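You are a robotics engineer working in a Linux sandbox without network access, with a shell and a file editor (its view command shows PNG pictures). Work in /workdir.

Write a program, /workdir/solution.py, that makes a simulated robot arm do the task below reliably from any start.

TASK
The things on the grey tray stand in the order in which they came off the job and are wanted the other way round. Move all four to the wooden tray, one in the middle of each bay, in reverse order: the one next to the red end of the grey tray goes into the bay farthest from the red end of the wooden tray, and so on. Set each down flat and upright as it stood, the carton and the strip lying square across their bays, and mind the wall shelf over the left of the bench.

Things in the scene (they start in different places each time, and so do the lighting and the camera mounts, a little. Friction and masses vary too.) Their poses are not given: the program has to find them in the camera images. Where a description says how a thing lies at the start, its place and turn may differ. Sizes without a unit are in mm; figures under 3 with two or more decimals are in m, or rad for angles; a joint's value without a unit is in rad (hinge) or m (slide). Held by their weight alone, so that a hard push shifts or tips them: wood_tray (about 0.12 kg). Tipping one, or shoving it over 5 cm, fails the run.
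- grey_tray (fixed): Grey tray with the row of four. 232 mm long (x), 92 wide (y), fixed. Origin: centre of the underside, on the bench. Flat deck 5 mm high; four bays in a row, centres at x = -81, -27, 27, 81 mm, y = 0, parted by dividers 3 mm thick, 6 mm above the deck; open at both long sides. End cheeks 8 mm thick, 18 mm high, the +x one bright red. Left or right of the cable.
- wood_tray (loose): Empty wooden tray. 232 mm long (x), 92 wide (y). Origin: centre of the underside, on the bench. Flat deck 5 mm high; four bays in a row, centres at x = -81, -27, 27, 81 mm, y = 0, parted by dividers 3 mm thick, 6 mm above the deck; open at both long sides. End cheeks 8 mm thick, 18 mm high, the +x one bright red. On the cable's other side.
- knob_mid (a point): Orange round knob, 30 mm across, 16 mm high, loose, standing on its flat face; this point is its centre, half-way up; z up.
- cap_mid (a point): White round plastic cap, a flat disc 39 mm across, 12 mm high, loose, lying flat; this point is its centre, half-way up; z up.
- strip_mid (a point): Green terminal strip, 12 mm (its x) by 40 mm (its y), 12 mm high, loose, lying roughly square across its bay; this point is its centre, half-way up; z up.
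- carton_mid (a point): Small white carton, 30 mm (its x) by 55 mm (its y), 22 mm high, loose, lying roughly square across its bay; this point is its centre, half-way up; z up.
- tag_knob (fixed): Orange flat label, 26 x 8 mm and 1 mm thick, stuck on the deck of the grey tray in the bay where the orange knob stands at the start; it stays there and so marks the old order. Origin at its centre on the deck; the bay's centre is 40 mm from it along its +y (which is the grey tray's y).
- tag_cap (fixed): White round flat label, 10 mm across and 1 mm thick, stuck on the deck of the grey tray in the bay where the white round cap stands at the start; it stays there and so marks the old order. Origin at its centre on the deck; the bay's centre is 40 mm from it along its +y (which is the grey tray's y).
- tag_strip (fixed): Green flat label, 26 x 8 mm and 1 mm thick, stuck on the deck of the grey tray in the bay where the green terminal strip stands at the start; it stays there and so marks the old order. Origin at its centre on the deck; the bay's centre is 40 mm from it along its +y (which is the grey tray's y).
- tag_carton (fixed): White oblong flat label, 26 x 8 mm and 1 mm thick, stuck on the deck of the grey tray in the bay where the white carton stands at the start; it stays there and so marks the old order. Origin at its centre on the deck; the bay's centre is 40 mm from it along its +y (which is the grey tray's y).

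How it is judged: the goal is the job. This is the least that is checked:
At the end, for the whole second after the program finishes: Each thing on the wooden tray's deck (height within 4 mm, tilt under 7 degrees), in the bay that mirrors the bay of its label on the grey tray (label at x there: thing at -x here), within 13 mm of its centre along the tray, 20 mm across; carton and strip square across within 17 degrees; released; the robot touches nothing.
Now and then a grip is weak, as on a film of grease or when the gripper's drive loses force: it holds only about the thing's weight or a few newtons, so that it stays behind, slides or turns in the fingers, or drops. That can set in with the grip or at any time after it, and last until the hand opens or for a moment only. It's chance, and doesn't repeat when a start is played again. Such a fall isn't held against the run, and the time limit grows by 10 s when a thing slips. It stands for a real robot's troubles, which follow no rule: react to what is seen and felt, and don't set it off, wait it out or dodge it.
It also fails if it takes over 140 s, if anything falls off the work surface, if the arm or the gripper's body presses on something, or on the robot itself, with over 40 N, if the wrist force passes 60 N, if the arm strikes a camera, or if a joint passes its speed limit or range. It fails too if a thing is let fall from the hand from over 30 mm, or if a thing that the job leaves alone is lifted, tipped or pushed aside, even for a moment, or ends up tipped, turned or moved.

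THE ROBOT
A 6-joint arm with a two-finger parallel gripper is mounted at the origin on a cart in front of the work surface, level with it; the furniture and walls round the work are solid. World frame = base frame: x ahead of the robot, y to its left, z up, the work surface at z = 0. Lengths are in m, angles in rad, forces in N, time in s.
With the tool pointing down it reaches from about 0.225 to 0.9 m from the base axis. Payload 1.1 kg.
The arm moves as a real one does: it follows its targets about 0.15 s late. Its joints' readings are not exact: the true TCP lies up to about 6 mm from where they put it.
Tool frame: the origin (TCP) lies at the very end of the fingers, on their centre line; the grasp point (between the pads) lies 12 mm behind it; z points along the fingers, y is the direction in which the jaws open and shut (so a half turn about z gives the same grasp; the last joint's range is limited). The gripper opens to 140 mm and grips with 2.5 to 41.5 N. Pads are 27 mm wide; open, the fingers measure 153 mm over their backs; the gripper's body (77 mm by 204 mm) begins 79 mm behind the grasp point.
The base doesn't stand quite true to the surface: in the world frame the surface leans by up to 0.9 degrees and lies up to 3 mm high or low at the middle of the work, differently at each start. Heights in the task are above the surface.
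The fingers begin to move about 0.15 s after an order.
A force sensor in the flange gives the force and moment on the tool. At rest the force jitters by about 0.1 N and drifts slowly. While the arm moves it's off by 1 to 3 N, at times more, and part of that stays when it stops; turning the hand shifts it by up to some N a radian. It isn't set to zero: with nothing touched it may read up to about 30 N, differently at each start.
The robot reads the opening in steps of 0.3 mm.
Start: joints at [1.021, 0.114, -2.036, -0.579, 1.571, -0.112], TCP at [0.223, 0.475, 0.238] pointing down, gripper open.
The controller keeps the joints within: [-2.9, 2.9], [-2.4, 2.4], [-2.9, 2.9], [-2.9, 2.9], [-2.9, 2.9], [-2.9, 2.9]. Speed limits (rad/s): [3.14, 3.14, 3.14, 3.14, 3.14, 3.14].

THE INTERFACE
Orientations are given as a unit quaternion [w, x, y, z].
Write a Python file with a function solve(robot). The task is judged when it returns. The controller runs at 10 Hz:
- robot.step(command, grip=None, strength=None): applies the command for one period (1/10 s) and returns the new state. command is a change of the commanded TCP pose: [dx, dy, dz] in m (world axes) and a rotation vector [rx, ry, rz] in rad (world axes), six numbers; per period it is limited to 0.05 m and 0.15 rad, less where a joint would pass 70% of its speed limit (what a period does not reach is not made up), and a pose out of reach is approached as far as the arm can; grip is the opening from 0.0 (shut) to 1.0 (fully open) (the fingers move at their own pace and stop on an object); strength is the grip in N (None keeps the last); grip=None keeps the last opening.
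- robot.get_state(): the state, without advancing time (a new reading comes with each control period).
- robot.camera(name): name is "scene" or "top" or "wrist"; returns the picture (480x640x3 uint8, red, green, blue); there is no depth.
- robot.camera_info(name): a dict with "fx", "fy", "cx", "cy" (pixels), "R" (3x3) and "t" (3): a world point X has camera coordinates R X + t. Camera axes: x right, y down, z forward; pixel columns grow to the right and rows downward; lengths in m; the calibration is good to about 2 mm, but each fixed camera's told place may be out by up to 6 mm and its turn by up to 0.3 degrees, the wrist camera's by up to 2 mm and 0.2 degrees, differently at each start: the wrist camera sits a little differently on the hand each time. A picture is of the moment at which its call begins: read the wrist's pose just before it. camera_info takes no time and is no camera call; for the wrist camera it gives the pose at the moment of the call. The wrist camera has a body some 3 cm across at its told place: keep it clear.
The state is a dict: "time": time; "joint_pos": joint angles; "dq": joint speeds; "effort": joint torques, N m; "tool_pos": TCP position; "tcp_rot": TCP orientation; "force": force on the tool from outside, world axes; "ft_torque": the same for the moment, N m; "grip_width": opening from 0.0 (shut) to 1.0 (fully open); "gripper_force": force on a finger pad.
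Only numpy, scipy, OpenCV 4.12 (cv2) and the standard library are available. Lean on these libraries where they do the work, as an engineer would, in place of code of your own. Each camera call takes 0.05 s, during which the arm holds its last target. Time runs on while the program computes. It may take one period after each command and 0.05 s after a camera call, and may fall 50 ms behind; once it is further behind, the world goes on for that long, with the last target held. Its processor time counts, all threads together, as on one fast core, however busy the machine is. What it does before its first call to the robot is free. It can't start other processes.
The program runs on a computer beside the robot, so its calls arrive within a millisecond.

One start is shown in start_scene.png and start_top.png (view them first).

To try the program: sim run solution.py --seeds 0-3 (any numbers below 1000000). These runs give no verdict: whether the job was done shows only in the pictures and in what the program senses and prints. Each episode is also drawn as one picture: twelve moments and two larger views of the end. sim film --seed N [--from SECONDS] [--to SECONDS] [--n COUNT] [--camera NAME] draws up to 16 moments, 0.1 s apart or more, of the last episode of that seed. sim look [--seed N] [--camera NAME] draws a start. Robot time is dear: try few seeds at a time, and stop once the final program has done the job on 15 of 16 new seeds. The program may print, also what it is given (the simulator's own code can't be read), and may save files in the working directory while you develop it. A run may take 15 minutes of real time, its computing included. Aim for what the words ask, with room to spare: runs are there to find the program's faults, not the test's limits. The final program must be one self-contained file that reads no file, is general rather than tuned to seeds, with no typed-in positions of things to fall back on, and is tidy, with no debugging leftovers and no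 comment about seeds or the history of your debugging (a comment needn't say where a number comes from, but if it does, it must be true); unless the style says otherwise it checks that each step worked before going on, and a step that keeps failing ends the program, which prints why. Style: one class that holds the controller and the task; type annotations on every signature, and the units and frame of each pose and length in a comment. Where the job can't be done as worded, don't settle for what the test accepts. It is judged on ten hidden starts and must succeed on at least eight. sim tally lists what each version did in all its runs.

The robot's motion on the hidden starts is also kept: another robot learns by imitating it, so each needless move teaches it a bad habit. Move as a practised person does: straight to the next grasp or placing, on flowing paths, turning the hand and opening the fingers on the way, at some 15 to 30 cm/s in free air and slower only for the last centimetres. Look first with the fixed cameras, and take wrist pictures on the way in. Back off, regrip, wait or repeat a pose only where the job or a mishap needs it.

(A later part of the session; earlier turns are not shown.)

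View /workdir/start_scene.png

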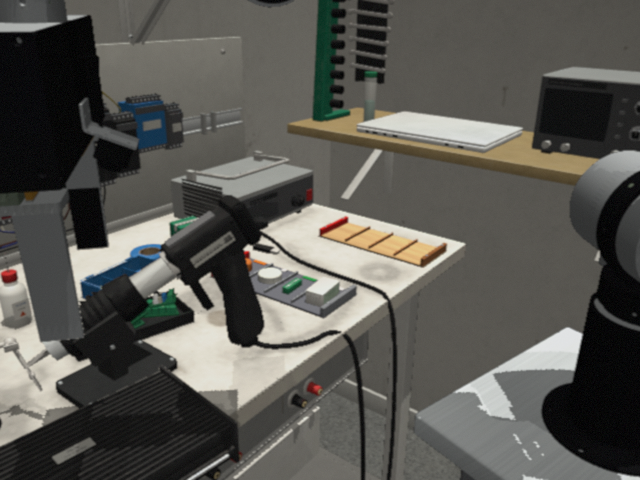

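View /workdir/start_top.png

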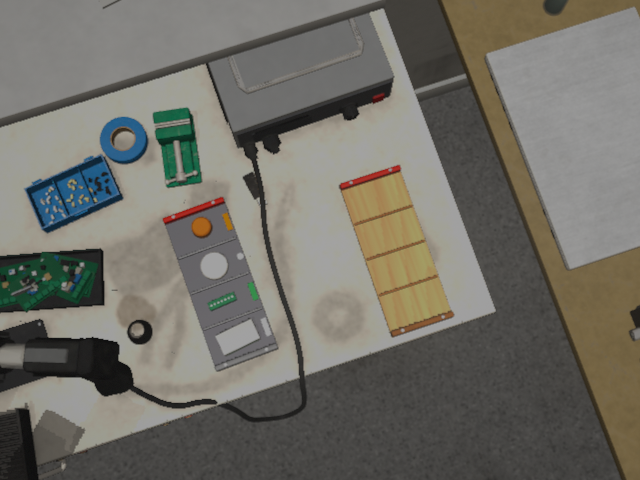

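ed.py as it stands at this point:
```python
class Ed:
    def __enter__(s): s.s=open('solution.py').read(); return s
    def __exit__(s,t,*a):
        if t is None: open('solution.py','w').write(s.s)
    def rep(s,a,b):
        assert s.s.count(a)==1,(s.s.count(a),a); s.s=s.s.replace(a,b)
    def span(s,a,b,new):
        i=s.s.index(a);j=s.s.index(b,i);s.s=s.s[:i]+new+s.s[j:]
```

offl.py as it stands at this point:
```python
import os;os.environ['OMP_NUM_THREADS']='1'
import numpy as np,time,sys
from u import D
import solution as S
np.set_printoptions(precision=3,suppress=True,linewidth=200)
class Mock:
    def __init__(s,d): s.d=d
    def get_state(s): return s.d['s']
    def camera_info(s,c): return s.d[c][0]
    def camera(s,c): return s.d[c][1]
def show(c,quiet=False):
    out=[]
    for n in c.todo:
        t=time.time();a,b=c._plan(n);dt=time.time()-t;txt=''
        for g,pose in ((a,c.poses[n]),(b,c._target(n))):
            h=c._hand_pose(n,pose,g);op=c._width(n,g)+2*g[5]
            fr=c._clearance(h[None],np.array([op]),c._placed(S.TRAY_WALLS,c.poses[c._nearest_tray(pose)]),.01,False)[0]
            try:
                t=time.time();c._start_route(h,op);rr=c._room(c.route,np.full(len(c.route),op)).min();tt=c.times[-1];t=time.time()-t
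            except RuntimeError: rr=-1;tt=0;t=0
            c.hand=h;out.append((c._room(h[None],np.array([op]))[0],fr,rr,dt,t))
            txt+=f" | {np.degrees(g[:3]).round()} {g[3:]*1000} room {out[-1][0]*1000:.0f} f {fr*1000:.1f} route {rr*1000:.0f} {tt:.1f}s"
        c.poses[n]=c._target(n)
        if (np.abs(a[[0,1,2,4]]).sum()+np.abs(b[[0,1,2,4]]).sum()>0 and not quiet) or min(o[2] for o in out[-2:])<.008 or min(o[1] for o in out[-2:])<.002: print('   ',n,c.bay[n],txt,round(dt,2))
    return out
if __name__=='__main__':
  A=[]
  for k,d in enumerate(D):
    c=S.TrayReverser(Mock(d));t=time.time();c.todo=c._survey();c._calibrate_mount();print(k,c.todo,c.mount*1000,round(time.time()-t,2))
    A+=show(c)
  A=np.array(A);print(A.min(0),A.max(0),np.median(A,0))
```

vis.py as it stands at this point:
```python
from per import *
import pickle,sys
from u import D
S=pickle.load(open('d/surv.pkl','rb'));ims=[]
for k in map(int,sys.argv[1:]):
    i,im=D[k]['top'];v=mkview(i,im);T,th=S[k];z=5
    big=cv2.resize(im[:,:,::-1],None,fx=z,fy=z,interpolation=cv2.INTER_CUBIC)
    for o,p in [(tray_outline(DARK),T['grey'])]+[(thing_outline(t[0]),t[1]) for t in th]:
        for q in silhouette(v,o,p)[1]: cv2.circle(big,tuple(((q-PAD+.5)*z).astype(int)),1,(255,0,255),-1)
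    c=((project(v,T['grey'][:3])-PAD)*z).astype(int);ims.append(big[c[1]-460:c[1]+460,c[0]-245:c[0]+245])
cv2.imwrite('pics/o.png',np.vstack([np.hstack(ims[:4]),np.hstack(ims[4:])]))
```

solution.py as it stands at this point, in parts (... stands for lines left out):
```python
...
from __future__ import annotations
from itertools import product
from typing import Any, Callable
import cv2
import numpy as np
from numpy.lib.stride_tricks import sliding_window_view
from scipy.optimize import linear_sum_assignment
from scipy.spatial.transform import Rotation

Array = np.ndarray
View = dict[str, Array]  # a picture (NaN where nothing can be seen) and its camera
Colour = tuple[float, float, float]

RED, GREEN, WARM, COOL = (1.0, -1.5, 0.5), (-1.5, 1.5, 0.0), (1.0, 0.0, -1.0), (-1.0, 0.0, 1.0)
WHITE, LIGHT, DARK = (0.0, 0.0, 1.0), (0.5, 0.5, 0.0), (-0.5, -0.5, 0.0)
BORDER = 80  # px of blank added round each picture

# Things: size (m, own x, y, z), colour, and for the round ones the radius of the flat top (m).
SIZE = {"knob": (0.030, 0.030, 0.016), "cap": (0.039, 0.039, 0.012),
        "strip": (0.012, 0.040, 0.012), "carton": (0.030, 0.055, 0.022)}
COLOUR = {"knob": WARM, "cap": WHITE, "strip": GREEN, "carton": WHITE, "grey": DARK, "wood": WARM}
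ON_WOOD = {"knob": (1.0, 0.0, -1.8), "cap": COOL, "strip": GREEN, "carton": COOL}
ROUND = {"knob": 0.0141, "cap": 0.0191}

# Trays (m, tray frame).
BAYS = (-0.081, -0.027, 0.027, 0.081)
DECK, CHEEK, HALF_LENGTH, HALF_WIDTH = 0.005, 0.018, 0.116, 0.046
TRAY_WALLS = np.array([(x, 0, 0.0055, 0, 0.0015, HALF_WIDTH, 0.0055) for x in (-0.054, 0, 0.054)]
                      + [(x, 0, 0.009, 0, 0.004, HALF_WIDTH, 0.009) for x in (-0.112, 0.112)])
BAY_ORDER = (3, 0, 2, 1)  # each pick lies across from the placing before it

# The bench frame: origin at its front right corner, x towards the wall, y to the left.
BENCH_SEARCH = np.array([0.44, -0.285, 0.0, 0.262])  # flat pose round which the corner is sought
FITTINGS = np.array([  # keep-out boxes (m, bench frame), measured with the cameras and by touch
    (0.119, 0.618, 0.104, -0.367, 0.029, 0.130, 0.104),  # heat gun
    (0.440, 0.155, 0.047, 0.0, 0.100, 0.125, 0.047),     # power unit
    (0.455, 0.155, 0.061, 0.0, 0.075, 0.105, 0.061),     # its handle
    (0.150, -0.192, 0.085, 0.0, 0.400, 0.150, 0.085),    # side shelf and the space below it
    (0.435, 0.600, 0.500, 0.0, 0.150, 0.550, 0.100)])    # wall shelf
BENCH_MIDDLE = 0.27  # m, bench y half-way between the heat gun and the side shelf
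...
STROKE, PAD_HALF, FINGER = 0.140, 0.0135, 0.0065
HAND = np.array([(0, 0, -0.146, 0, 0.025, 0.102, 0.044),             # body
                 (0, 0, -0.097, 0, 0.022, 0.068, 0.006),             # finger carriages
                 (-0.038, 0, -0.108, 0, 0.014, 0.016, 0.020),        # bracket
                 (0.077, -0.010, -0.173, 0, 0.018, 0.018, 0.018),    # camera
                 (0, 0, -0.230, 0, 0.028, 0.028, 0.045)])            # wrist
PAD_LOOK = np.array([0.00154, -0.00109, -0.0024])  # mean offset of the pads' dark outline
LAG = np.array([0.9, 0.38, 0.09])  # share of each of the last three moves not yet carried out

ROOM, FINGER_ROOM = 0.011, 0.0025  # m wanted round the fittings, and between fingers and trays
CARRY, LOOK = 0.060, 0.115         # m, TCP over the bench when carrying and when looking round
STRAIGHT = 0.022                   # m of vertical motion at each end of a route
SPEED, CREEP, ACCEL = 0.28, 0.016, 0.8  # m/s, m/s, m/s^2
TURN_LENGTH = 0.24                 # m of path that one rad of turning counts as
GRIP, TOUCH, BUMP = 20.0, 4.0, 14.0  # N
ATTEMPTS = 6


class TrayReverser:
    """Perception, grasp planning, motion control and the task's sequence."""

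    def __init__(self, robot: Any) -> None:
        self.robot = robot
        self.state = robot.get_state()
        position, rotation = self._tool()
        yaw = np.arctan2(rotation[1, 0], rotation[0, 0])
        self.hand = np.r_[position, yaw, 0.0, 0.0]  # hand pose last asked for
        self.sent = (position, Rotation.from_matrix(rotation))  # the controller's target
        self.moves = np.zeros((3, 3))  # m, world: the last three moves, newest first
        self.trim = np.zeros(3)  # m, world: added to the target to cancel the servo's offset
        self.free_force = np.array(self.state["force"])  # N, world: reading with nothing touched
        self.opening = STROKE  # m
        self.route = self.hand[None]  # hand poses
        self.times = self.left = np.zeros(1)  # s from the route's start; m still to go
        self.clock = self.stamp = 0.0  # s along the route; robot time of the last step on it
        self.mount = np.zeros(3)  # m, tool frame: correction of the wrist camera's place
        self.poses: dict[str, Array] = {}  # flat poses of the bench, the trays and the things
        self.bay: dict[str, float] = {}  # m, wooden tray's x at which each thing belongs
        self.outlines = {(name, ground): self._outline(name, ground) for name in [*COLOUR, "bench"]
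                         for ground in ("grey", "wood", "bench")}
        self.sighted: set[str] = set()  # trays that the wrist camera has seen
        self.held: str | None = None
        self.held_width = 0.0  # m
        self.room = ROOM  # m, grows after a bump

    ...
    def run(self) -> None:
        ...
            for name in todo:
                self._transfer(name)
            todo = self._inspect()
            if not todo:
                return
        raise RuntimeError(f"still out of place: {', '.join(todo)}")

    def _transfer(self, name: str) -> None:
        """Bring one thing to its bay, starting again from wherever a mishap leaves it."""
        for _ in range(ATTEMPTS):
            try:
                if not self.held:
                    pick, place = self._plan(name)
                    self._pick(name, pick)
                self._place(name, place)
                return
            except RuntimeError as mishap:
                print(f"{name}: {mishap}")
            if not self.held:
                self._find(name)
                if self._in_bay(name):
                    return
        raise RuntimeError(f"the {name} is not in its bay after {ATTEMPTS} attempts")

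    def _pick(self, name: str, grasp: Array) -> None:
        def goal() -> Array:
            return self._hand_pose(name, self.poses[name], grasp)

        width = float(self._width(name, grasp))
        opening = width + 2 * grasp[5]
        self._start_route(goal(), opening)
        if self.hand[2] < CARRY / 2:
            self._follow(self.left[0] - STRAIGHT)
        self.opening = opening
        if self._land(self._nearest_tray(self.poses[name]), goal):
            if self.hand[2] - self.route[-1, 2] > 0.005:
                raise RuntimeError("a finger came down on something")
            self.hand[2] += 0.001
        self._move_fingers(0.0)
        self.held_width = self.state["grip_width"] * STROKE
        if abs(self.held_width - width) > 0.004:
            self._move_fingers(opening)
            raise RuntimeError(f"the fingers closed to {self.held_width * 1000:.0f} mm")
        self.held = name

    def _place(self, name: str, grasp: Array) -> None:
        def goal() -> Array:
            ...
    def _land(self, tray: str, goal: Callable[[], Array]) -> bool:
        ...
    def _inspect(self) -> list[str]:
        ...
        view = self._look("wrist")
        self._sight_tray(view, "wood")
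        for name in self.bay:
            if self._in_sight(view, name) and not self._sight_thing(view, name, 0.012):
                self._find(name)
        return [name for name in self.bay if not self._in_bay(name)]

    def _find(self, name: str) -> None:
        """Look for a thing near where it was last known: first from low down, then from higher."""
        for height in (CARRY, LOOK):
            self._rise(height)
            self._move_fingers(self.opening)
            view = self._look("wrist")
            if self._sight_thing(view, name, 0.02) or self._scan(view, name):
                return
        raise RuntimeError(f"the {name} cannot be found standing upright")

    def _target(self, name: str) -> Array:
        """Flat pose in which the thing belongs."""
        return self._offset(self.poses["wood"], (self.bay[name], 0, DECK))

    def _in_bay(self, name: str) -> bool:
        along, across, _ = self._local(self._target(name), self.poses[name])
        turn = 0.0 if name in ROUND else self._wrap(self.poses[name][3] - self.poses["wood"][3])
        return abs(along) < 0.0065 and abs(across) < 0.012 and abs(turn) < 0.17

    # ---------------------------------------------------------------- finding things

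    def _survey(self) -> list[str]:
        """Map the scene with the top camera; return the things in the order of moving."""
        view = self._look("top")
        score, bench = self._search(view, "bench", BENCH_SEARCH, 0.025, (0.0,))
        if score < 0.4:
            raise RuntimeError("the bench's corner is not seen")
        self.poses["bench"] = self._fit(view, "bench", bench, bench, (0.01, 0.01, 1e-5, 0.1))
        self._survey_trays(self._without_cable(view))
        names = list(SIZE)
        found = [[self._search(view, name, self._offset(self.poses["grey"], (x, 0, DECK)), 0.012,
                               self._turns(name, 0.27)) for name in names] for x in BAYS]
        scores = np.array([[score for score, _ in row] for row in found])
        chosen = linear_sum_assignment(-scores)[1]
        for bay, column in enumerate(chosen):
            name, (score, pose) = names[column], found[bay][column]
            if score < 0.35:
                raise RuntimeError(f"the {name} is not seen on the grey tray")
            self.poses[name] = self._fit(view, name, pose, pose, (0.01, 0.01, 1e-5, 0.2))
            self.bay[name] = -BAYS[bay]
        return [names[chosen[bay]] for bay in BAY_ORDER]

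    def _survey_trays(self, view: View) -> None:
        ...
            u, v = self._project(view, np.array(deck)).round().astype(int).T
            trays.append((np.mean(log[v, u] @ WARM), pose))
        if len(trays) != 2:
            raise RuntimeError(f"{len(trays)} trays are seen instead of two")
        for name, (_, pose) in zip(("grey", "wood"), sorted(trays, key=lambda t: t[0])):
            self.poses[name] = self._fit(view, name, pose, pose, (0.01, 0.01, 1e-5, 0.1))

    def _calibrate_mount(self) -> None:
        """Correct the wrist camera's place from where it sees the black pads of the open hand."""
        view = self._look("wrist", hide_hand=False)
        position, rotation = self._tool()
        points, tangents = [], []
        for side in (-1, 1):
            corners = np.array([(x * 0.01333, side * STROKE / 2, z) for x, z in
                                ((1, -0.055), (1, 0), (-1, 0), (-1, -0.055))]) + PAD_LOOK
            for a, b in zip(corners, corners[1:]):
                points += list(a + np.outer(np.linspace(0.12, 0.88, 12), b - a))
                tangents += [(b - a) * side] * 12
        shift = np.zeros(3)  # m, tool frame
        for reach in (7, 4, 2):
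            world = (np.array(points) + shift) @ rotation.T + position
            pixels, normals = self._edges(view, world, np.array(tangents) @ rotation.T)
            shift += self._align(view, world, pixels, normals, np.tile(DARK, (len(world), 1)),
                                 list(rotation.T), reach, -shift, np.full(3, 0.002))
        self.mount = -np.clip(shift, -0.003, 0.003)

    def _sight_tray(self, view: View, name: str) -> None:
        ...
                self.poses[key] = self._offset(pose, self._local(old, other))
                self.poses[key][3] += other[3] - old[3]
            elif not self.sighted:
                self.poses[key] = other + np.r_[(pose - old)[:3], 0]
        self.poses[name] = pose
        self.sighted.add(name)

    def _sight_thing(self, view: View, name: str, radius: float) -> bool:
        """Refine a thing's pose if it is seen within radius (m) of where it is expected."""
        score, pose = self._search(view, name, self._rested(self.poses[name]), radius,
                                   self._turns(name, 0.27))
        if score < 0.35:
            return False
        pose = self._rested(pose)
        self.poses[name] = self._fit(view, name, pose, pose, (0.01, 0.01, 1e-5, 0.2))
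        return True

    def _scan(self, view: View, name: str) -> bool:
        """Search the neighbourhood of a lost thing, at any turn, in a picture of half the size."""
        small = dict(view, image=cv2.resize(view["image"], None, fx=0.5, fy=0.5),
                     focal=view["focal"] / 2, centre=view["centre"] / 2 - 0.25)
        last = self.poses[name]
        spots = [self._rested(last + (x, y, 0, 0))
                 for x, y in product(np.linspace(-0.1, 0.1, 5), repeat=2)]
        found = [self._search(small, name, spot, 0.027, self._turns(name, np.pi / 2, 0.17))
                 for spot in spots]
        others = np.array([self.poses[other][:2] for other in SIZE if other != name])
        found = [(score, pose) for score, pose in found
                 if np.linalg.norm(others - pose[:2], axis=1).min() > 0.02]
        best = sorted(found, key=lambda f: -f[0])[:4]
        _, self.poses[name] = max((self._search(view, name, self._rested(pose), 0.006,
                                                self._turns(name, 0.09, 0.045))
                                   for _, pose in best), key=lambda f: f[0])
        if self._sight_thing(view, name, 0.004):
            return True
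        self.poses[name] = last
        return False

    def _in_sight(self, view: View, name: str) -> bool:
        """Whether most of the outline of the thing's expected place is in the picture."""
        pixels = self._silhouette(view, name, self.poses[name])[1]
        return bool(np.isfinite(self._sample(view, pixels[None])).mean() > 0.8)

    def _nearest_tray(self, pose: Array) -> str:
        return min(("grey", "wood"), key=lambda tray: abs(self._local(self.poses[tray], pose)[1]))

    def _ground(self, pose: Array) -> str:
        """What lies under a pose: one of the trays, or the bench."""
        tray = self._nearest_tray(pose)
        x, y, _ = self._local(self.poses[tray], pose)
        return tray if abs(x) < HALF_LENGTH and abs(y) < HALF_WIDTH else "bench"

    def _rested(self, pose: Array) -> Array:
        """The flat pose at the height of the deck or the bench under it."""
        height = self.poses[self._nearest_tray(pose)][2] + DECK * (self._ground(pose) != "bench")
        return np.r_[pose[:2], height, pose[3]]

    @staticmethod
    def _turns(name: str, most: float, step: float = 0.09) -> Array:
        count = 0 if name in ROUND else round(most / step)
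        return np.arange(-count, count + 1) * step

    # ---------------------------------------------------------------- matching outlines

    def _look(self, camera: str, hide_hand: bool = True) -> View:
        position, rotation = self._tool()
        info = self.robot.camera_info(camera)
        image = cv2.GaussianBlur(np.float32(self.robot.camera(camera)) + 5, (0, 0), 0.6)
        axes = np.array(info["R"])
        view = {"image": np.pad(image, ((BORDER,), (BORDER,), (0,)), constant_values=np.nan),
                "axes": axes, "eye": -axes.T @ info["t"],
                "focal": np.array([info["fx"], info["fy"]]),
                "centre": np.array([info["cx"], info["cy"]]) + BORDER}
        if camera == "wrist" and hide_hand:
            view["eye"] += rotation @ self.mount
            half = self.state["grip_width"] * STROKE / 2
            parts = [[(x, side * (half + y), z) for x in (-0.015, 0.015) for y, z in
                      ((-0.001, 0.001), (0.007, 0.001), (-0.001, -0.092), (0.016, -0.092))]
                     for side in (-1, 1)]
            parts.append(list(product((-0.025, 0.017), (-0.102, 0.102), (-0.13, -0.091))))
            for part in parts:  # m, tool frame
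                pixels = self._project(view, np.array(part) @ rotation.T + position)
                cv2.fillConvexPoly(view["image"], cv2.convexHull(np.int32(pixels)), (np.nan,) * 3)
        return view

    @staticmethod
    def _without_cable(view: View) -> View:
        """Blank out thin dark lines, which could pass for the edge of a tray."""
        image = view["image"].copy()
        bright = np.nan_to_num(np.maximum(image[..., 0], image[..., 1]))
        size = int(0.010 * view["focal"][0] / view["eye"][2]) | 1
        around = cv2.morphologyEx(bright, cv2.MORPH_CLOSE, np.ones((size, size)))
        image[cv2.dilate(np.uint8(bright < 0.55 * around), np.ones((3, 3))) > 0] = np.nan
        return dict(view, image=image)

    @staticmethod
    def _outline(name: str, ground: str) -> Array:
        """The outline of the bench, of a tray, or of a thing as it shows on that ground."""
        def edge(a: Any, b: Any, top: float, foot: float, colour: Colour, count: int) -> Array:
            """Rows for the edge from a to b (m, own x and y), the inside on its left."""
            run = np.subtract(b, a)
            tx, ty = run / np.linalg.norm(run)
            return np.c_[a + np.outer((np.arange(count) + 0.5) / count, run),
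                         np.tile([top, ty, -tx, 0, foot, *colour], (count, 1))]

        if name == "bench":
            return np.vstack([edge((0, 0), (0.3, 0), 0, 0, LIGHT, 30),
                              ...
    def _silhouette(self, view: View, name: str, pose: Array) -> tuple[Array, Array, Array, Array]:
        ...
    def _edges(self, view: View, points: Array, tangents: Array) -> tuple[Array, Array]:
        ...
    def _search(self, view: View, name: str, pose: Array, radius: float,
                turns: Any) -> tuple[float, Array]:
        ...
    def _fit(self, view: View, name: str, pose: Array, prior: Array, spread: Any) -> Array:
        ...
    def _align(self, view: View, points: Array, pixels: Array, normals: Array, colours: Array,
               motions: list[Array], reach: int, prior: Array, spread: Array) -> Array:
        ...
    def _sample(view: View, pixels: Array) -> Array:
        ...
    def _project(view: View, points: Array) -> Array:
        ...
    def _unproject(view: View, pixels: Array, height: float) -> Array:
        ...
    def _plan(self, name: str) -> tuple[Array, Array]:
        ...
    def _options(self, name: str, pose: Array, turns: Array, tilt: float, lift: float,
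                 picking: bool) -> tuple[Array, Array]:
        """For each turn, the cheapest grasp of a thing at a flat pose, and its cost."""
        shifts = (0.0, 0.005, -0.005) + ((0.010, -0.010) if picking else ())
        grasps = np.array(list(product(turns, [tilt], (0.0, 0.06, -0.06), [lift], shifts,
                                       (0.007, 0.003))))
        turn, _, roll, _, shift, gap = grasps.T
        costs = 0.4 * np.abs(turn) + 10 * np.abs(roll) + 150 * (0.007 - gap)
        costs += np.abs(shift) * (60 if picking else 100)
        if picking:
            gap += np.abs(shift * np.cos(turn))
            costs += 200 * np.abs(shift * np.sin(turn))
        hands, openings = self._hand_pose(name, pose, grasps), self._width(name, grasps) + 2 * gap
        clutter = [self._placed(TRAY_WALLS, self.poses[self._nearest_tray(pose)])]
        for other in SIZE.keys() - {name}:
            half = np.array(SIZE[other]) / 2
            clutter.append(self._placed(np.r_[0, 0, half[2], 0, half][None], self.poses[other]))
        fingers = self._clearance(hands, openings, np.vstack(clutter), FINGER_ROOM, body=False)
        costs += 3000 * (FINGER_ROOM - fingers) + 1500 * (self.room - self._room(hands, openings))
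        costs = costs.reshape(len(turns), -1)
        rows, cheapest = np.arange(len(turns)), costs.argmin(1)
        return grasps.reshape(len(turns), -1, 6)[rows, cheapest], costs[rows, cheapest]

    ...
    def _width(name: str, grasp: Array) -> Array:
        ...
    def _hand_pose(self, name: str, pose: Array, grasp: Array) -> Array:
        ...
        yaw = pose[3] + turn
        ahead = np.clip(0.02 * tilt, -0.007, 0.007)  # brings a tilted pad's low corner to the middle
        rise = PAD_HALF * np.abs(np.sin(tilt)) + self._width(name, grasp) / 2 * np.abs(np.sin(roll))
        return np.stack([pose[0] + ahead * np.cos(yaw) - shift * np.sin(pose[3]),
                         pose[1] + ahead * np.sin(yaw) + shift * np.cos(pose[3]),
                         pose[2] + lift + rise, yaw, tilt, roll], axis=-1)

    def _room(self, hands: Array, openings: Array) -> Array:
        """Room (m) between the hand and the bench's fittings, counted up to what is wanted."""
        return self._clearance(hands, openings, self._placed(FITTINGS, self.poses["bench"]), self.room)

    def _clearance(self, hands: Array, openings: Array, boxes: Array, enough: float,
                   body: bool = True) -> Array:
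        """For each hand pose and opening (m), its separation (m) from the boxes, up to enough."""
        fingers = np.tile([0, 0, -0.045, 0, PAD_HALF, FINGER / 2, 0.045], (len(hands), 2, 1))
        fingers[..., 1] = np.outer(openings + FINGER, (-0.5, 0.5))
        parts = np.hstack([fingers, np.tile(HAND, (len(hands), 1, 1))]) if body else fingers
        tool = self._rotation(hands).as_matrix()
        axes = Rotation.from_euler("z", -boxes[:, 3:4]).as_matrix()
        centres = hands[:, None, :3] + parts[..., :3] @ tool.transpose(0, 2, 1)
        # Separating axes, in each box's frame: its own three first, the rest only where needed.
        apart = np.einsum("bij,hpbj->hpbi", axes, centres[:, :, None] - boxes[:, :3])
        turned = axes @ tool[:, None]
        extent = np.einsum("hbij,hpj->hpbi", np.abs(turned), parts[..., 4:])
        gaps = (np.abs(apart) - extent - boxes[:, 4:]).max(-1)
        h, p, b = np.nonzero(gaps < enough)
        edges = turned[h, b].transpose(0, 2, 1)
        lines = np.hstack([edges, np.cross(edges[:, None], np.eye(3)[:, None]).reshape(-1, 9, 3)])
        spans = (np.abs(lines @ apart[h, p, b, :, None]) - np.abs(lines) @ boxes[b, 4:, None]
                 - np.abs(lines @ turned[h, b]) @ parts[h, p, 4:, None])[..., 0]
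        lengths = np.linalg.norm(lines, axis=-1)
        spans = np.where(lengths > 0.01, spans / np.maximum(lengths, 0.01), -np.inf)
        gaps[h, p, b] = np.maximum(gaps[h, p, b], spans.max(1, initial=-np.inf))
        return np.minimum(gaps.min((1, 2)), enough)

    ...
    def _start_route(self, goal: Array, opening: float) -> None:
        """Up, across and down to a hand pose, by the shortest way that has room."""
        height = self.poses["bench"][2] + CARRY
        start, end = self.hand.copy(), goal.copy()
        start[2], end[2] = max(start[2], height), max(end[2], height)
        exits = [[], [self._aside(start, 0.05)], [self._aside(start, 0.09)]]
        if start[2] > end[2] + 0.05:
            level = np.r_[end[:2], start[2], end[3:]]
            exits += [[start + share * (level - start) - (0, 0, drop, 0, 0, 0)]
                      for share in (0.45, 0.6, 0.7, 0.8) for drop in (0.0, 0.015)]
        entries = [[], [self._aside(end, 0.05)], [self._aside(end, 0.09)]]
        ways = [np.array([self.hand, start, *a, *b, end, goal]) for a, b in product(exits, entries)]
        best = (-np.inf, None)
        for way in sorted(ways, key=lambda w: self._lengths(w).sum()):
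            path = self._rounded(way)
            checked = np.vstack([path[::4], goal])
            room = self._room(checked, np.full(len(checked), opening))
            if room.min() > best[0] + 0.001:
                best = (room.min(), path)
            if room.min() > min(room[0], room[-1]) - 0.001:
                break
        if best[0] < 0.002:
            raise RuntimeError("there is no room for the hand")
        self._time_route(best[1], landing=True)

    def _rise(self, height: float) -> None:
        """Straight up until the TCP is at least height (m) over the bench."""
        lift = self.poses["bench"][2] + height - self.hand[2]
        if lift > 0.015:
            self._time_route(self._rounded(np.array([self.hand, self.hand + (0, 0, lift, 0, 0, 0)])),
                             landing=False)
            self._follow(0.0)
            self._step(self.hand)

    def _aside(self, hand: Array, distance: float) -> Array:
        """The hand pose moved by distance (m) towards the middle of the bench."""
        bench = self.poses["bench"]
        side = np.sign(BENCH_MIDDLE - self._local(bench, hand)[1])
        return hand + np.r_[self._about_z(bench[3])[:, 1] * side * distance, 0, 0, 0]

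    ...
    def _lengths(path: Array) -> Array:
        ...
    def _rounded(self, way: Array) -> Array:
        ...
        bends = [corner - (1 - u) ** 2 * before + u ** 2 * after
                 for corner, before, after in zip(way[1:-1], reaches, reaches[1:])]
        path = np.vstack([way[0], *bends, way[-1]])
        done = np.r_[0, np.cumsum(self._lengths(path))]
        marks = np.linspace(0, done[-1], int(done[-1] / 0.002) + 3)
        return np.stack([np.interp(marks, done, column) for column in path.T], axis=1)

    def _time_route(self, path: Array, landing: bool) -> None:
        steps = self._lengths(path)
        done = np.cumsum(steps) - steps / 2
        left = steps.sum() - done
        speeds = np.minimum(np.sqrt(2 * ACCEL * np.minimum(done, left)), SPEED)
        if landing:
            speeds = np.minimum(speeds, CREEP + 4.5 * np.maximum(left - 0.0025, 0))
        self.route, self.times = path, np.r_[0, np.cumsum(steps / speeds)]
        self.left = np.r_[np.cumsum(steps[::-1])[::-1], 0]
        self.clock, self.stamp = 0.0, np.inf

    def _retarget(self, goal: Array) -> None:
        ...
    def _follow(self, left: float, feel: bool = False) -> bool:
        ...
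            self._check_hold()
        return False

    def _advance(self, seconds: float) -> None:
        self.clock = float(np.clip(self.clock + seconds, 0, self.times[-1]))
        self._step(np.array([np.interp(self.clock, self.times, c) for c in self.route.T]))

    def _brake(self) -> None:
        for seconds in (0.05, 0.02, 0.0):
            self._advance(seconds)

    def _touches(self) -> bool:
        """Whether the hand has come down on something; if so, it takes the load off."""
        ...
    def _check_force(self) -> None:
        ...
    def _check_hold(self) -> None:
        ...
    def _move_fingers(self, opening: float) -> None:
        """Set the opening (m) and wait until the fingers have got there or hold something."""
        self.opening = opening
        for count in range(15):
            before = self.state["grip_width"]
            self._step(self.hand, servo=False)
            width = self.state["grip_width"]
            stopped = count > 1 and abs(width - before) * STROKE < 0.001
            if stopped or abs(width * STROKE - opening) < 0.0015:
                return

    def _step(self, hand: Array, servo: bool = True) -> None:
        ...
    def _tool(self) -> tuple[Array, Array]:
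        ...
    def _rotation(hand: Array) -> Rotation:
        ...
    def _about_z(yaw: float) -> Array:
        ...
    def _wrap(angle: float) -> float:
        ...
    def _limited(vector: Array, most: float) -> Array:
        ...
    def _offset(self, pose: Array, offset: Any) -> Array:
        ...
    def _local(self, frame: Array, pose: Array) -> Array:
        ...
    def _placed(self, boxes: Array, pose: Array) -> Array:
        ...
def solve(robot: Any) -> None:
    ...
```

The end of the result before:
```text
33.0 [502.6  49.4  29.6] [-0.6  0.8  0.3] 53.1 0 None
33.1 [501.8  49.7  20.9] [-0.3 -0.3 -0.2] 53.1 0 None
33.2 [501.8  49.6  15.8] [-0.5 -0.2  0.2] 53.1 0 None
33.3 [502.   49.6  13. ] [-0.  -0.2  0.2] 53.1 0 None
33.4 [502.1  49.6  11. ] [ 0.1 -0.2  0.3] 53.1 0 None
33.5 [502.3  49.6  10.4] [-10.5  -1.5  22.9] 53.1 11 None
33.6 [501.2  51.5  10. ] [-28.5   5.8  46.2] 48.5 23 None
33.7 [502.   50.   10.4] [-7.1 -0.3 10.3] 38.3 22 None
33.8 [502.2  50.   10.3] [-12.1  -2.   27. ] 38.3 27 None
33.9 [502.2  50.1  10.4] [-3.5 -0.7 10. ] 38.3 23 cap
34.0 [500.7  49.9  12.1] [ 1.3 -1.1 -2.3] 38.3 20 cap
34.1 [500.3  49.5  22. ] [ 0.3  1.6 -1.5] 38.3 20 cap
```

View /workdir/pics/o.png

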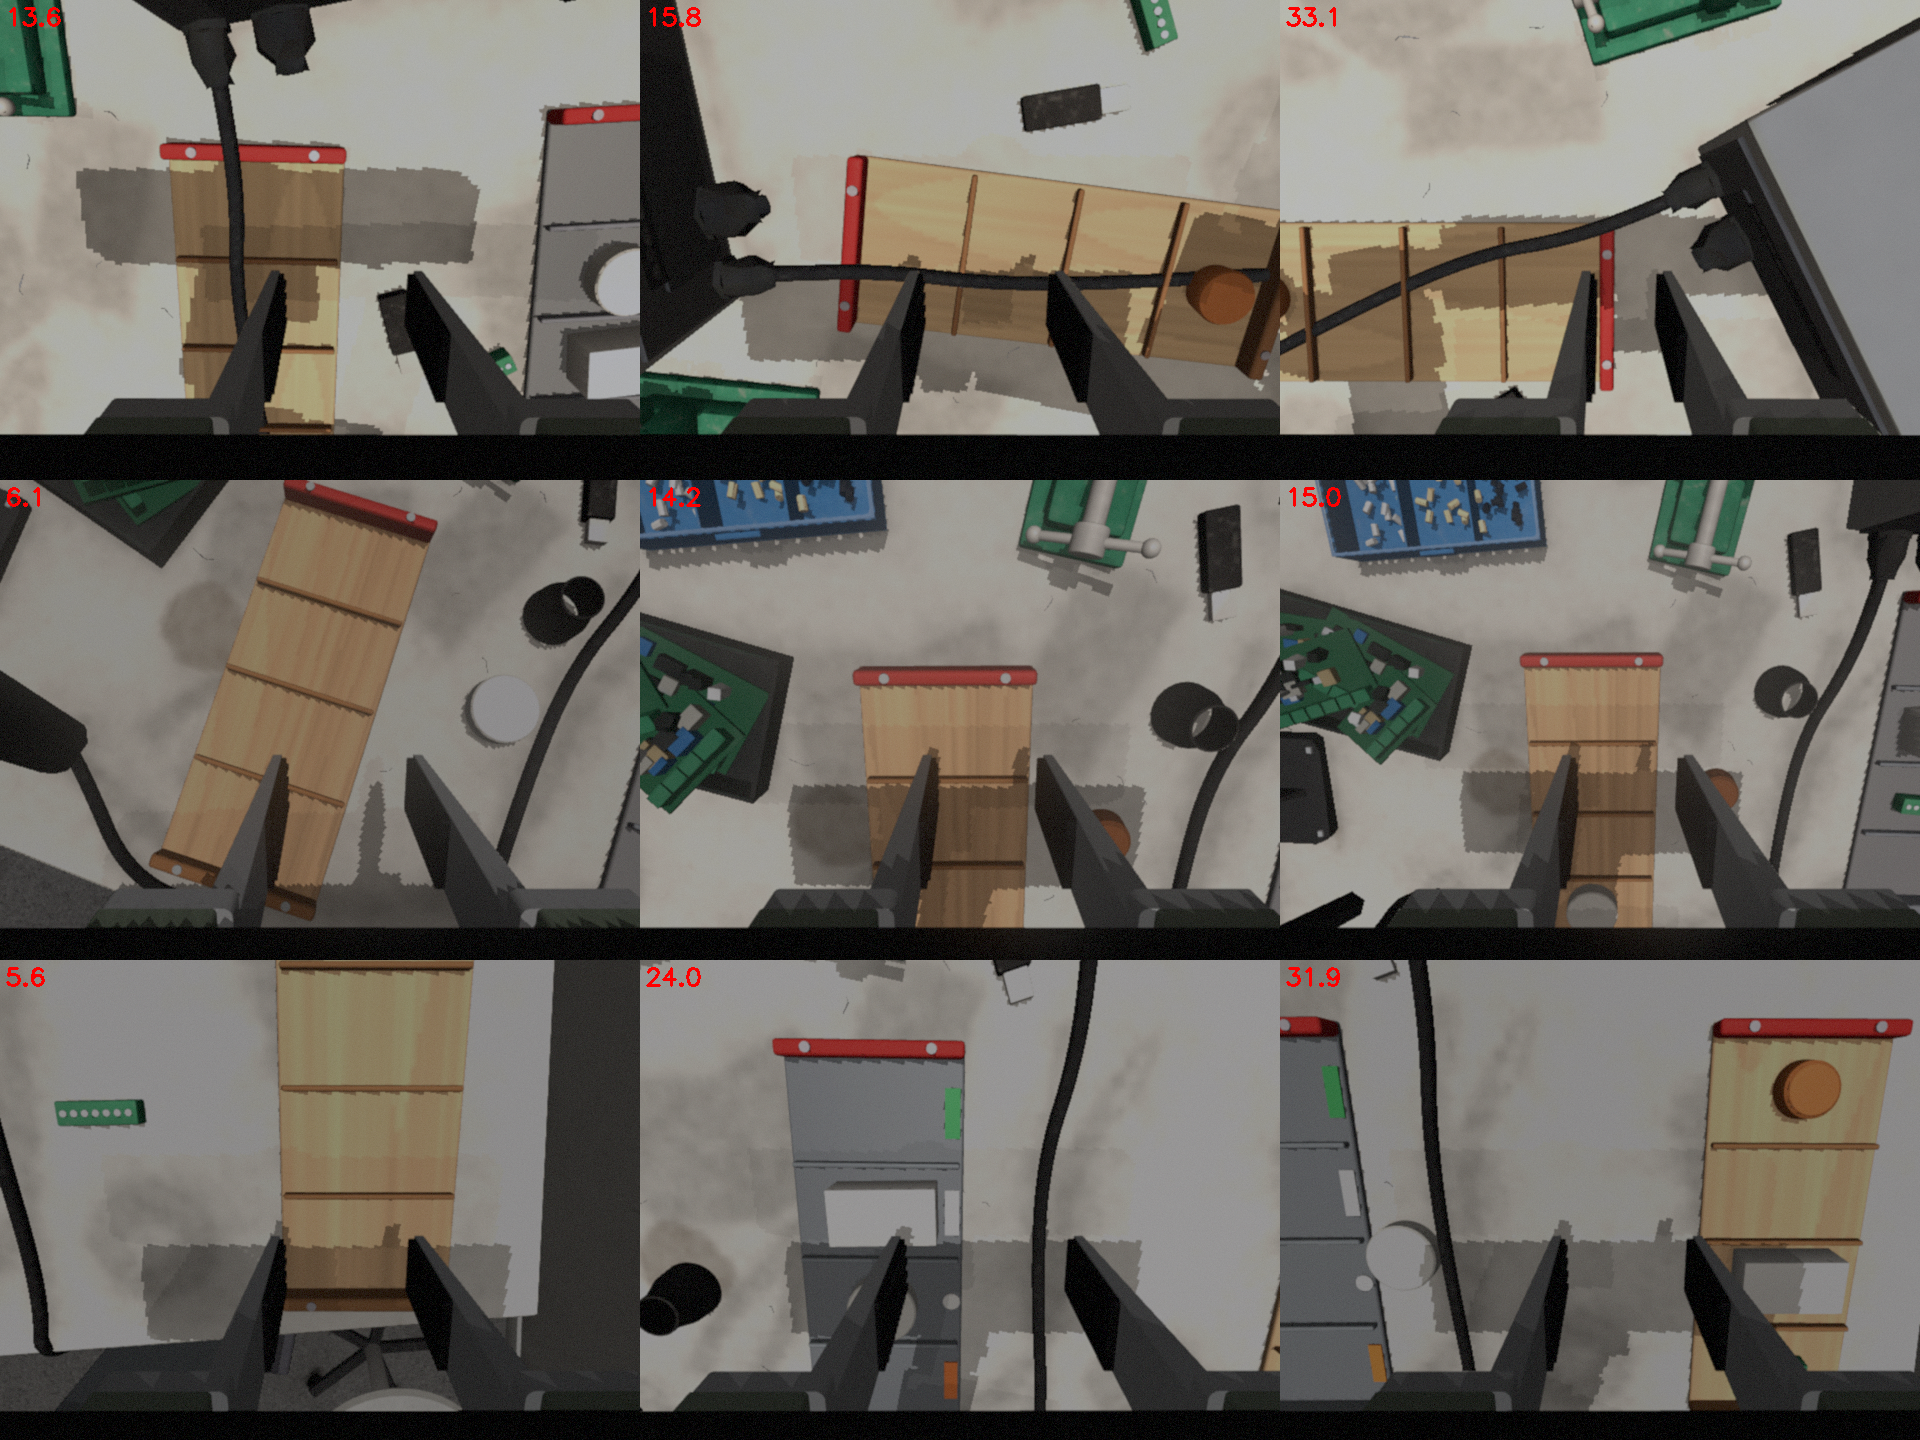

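```bash
cd /workdir; python3 - <<'E'
from ed import Ed
with Ed() as e:
    e.rep("(-1.5, 1.5, 0.0), (1.0, 0.0, -1.0)","(-1.0, 1.8, -0.8), (1.0, 0.0, -1.0)")
    e.rep('''ROUND = {"knob": 0.0141, "cap": 0.0191}''','''ROUND = {"knob": 0.0141, "cap": 0.0191}
MATCH = {"knob": 0.40, "cap": 0.33, "strip": 0.45, "carton": 0.33}  # least score of a sighting''')
    e.span("TRAY_WALLS = ","BAY_ORDER",'''TRAY = np.array([(0, 0, DECK / 2, 0, HALF_LENGTH, HALF_WIDTH, DECK / 2)]  # deck, dividers, cheeks
                + [(x, 0, 0.0055, 0, 0.0015, HALF_WIDTH, 0.0055) for x in (-0.054, 0, 0.054)]
                + [(x, 0, CHEEK / 2, 0, 0.004, HALF_WIDTH, CHEEK / 2) for x in (-0.112, 0.112)])
''')
    e.rep("GRIP, TOUCH, BUMP = 20.0","GRIP, TOUCH, BUMP = 14.0")
    e.rep('''        self.held: str | None = None''','''        self.oddments = np.zeros((0, 7))  # boxes, bench frame: small loose items to leave alone
        self.wary = False  # after a mishap the hand lands more slowly
        self.held: str | None = None''')
    e.span("    def _transfer","    def _pick",'''    def _transfer(self, name: str) -> None:
        """Bring one thing to its bay, starting again from wherever a mishap leaves it."""
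        for attempt in range(ATTEMPTS):
            self.wary = attempt > 0
            try:
                if not self.held:
                    pick, place = self._plan(name)
                    self._pick(name, pick)
                self._place(name, place)
                return
            except RuntimeError as mishap:
                print(f"{name}: {mishap}")
            if not self.held:
                self._find(name)
                if self._in_bay(name):
                    return
        raise RuntimeError(f"the {name} is not in its bay after {ATTEMPTS} attempts")

''')
    e.rep('''        if self._land(self._nearest_tray(self.poses[name]), goal):
            if self.hand[2] - self.route[-1, 2] > 0.005:
                raise RuntimeError("a finger came down on something")
            self.hand[2] += 0.001
''','''        touched = self._land(self._nearest_tray(self.poses[name]), goal)
        if touched and self.hand[2] - self.route[-1, 2] > SIZE[name][2] - grasp[3] - 0.003:
            raise RuntimeError("a finger came down on something")
''')
    e.span("    def _find(","    def _target",'''    def _find(self, name: str) -> None:
        """Look for a thing where it was last known, then round there with the fingers aside."""
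        self._rise(CARRY)
        self._move_fingers(self.opening)
        view = self._look("wrist")
        if any(self._sight_thing(view, name, radius) for radius in (0.003, 0.012)):
            return
        bench = self.poses["bench"]
        spot = np.r_[self.poses[name][:2], bench[2] + 0.09, bench[3]]
        for behind in (0.05, 0.12, -0.02):  # m, from the spot towards the robot
            above = np.r_[self._offset(spot, (-behind, 0, 0)), 0, 0]
            hands = np.array([self._aside(above, distance) for distance in np.arange(0, 0.16, 0.03)])
            self._start_route(hands[self._room(hands, self.opening).argmax()], self.opening)
            self._follow(0.0)
            self._settle()
            if self._scan(self._look("wrist"), name):
                return
        raise RuntimeError(f"the {name} cannot be found standing upright")

''')
    e.rep("        return abs(along) < 0.0065 and","        slack = min((0.050 - SIZE[name][0]) / 2, 0.008)  # m, keeps it off the dividers\n        return abs(along) < slack and")
    e.rep("        self._survey_trays(self._without_cable(view))\n","        self._survey_trays(self._without_cable(view))\n        self._survey_oddments(view)\n")
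    e.rep("    def _calibrate_mount",'''    def _survey_oddments(self, view: View) -> None:
        """Box in the small dark items that lie on the bench, so that the fingers miss them."""
        bright = np.nan_to_num(view["image"].max(2))
        dark = cv2.morphologyEx(np.uint8(bright < 0.42 * np.percentile(bright, 90)), cv2.MORPH_OPEN,
                                np.ones((3, 3)))
        bench, boxes = self.poses["bench"], []
        for contour in cv2.findContours(dark, cv2.RETR_LIST, cv2.CHAIN_APPROX_SIMPLE)[0]:
            points = self._unproject(view, contour[:, 0], 0.01)[:, :2]
            centre, (a, b), angle = cv2.minAreaRect(np.float32(points))
            pose = np.r_[centre, 0.017, 0]
            if 0.012 < min(a, b) and max(a, b) < 0.06 and self._ground(pose) == "bench":
                boxes.append([*self._local(bench, pose), np.radians(angle) - bench[3],
                              0.55 * a + 0.002, 0.55 * b + 0.002, 0.017])
        self.oddments = np.reshape(boxes, (-1, 7))

    def _calibrate_mount''')
    e.span("    def _sight_thing","    def _in_sight",'''    def _sight_thing(self, view: View, name: str, radius: float) -> bool:
        """Refine a thing's pose if it is seen within radius (m) of where it is expected."""
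        score, pose = self._search(view, name, self._rested(self.poses[name]), radius,
                                   self._turns(name, 0.27))
        if score < MATCH[name] or not self._plausible(view, name, pose):
            return False
        pose = self._rested(pose)
        self.poses[name] = self._fit(view, name, pose, pose, (0.01, 0.01, 1e-5, 0.2))
        return True

    def _scan(self, view: View, name: str) -> bool:
        """Search the neighbourhood of a lost thing, at any turn, in a picture of half the size."""
        small = dict(view, image=cv2.resize(view["image"], None, fx=0.5, fy=0.5),
                     focal=view["focal"] / 2, centre=view["centre"] / 2 - 0.25)
        last = self.poses[name]
        spots = [self._rested(last + (x, y, 0, 0))
                 for x, y in product(np.arange(-0.08, 0.09, 0.04), repeat=2)]
        rough = [self._search(small, name, spot, 0.023, self._turns(name, np.pi / 2, 0.17))
                 for spot in spots]
        rough = sorted((f for f in rough if self._plausible(view, name, f[1])), key=lambda f: -f[0])
        fine = [self._search(view, name, self._rested(pose), 0.006, self._turns(name, 0.09, 0.045))
                for _, pose in rough[:6]]
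        if fine:
            self.poses[name] = max(fine, key=lambda f: f[0])[1]
            if self._sight_thing(view, name, 0.003):
                return True
        self.poses[name] = last
        return False

    def _plausible(self, view: View, name: str, pose: Array) -> bool:
        """Whether the thing's top would have its colour at a flat pose that no other takes up."""
        if any(np.linalg.norm((self.poses[o] - pose)[:2]) < 0.018 for o in SIZE if o != name):
            return False
        inside = self.outlines[name, "bench"][:, :3] * (0.75, 0.75, 1)
        pixels = self._project(view, inside @ self._about_z(pose[3]).T + pose[:3])
        colours = self._sample(view, pixels[None])[0]
        colours = colours[np.isfinite(colours[:, 0])]
        if len(colours) < len(inside) / 2:
            return False
        colours /= colours.max(1, keepdims=True)
        if COLOUR[name] == WHITE:
            return bool(np.mean(colours.min(1) > 0.7) > 0.8)
        return bool(np.mean(colours @ COLOUR[name] > (0.5 if name == "knob" else 0.3)) > 0.7)

''')
    e.span("        hands, openings = self._hand_pose","        costs = costs.reshape",'''        hands, widths = self._hand_pose(name, pose, grasps), self._width(name, grasps)
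        clutter = [self._placed(TRAY, self.poses[tray]) for tray in ("grey", "wood")]
        clutter.append(self._placed(self.oddments, self.poses["bench"]))
        for other in SIZE.keys() - {name}:
            half = np.array(SIZE[other]) / 2
            clutter.append(self._placed(np.r_[0, 0, half[2], 0, half][None], self.poses[other]))
        fingers = self._fingers(widths, widths + 2 * gap)
        costs += 3000 * (FINGER_ROOM - self._clearance(hands, fingers, np.vstack(clutter), FINGER_ROOM))
        costs += 1500 * (self.room - self._room(hands, (widths + 2 * gap).max()))
''')
    e.span("    def _room(","        tool = self._rotation(hands)",'''    @staticmethod
    def _fingers(narrow: Array, wide: Array) -> Array:
        """For each pair of openings (m), the two boxes (tool frame) that the fingers sweep."""
        boxes = np.tile([0, 0, -0.045, 0, PAD_HALF, 0, 0.045], (len(wide), 2, 1))
        boxes[..., 1] = np.outer((narrow + wide) / 4 + FINGER / 2, (-1, 1))
        boxes[..., 5] = ((wide - narrow) / 4 + FINGER / 2)[:, None]
        return boxes

    def _room(self, hands: Array, opening: float) -> Array:
        """Room (m) between the hand and the bench's fittings, counted up to what is wanted."""
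        parts = np.vstack([HAND, self._fingers(np.zeros(1), np.array([opening]))[0]])
        return self._clearance(hands, np.tile(parts, (len(hands), 1, 1)),
                               self._placed(FITTINGS, self.poses["bench"]), self.room)

    def _clearance(self, hands: Array, parts: Array, boxes: Array, enough: float) -> Array:
        """For each hand pose, the separation (m) of its parts from the boxes, up to enough."""
''')
    e.rep("room = self._room(checked, np.full(len(checked), opening))","room = self._room(checked, opening)")
    e.rep("self._time_route(best[1], landing=True)","self._time_route(best[1])")
    e.span("            self._time_route(self._rounded(np.array([self.hand, self.hand","    def _aside",'''            self._time_route(self._rounded(np.array([self.hand, self.hand + (0, 0, lift, 0, 0, 0)])))
            self._follow(0.0)
            self._settle()

''')
    e.rep("def _time_route(self, path: Array, landing: bool) -> None:\n","def _time_route(self, path: Array) -> None:\n        \"\"\"Make a path the route, slowing to a creep at the end if it lands.\"\"\"\n")
    e.rep("""        if landing:
            speeds = np.minimum(speeds, CREEP + 4.5 * np.maximum(left - 0.0025, 0))""","""        if path[-1, 2] < self.poses["bench"][2] + CARRY - 0.015:
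            rate = 3.0 if self.wary else 4.5  # 1/s
            speeds = np.minimum(speeds, CREEP + rate * np.maximum(left - 0.0025, 0))""")
    e.rep("    def _brake(",'''    def _settle(self) -> None:
        """Let the arm catch up with its target."""
        for _ in range(2):
            self._step(self.hand)

    def _brake(''')
    e.rep('''            self._step(self.hand, servo=False)
''','''            self._step(self.hand, servo=False)
            self._touches()
''')
s=open('offl.py').read()
s=s.replace("c._clearance(h[None],np.array([op]),c._placed(S.TRAY_WALLS,c.poses[c._nearest_tray(pose)]),.01,False)[0]","c._clearance(h[None],c._fingers(np.array([op]),np.array([op])),c._placed(S.TRAY,c.poses[c._nearest_tray(pose)]),.01)[0]").replace("c._room(c.route,np.full(len(c.route),op))","c._room(c.route,op)").replace("c._room(h[None],np.array([op]))","c._room(h[None],op)")
open('offl.py','w').write(s)
s=open('tail.txt').read()
s=s.replace("        if r: print(","        if r and (s.held or s.opening<.001 or s.clock<s.times[-1] or f[2]>20): print(")
open('tail.txt','w').write(s)
E
python3 offl.py | grep -E "route -?[0-9] |^\[|Err|room [0-9] |line"
cat > t2.py <<'E'
from offl import *
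import cv2,itertools
ims=[]
for d in D[:24]:
    c=S.TrayReverser(Mock(d));c._survey();v=c._look('top');im=d['top'][1][:,:,::-1].copy()
    for b in c._placed(c.oddments,c.poses['bench']):
        P=np.array([(1,1,0),(1,-1,0),(-1,-1,0),(-1,1,0)])*b[4:]@c._about_z(b[3]).T+[b[0],b[1],.01];cv2.polylines(im,[np.int32(c._project(v,P)-80)],True,(255,0,255))
    ims.append(im[90:400,90:490])
cv2.imwrite('pics/o.png',np.vstack([np.hstack(ims[k:k+4]) for k in range(0,24,4)]))
E
python3 t2.py
```

View /workdir/pics/o.png

```text
    carton -0.027  | [  0. -20.   0.] [5. 0. 7.] room 11 f 5.0 route 11 1.9s | [  0. -20.   3.] [ 5. -5.  7.] room 9 f 4.3 route 9 1.9s 0.05
    cap -0.081  | [0. 0. 0.] [3.5 0.  7. ] room 11 f 3.5 route 7 3.2s | [0. 0. 0.] [3.5 0.  7. ] room 11 f 3.5 route 11 1.9s 0.02
[0.009 0.002 0.007 0.002 0.002] [0.011 0.005 0.011 0.131 0.053] [0.011 0.003 0.011 0.013 0.002]
```

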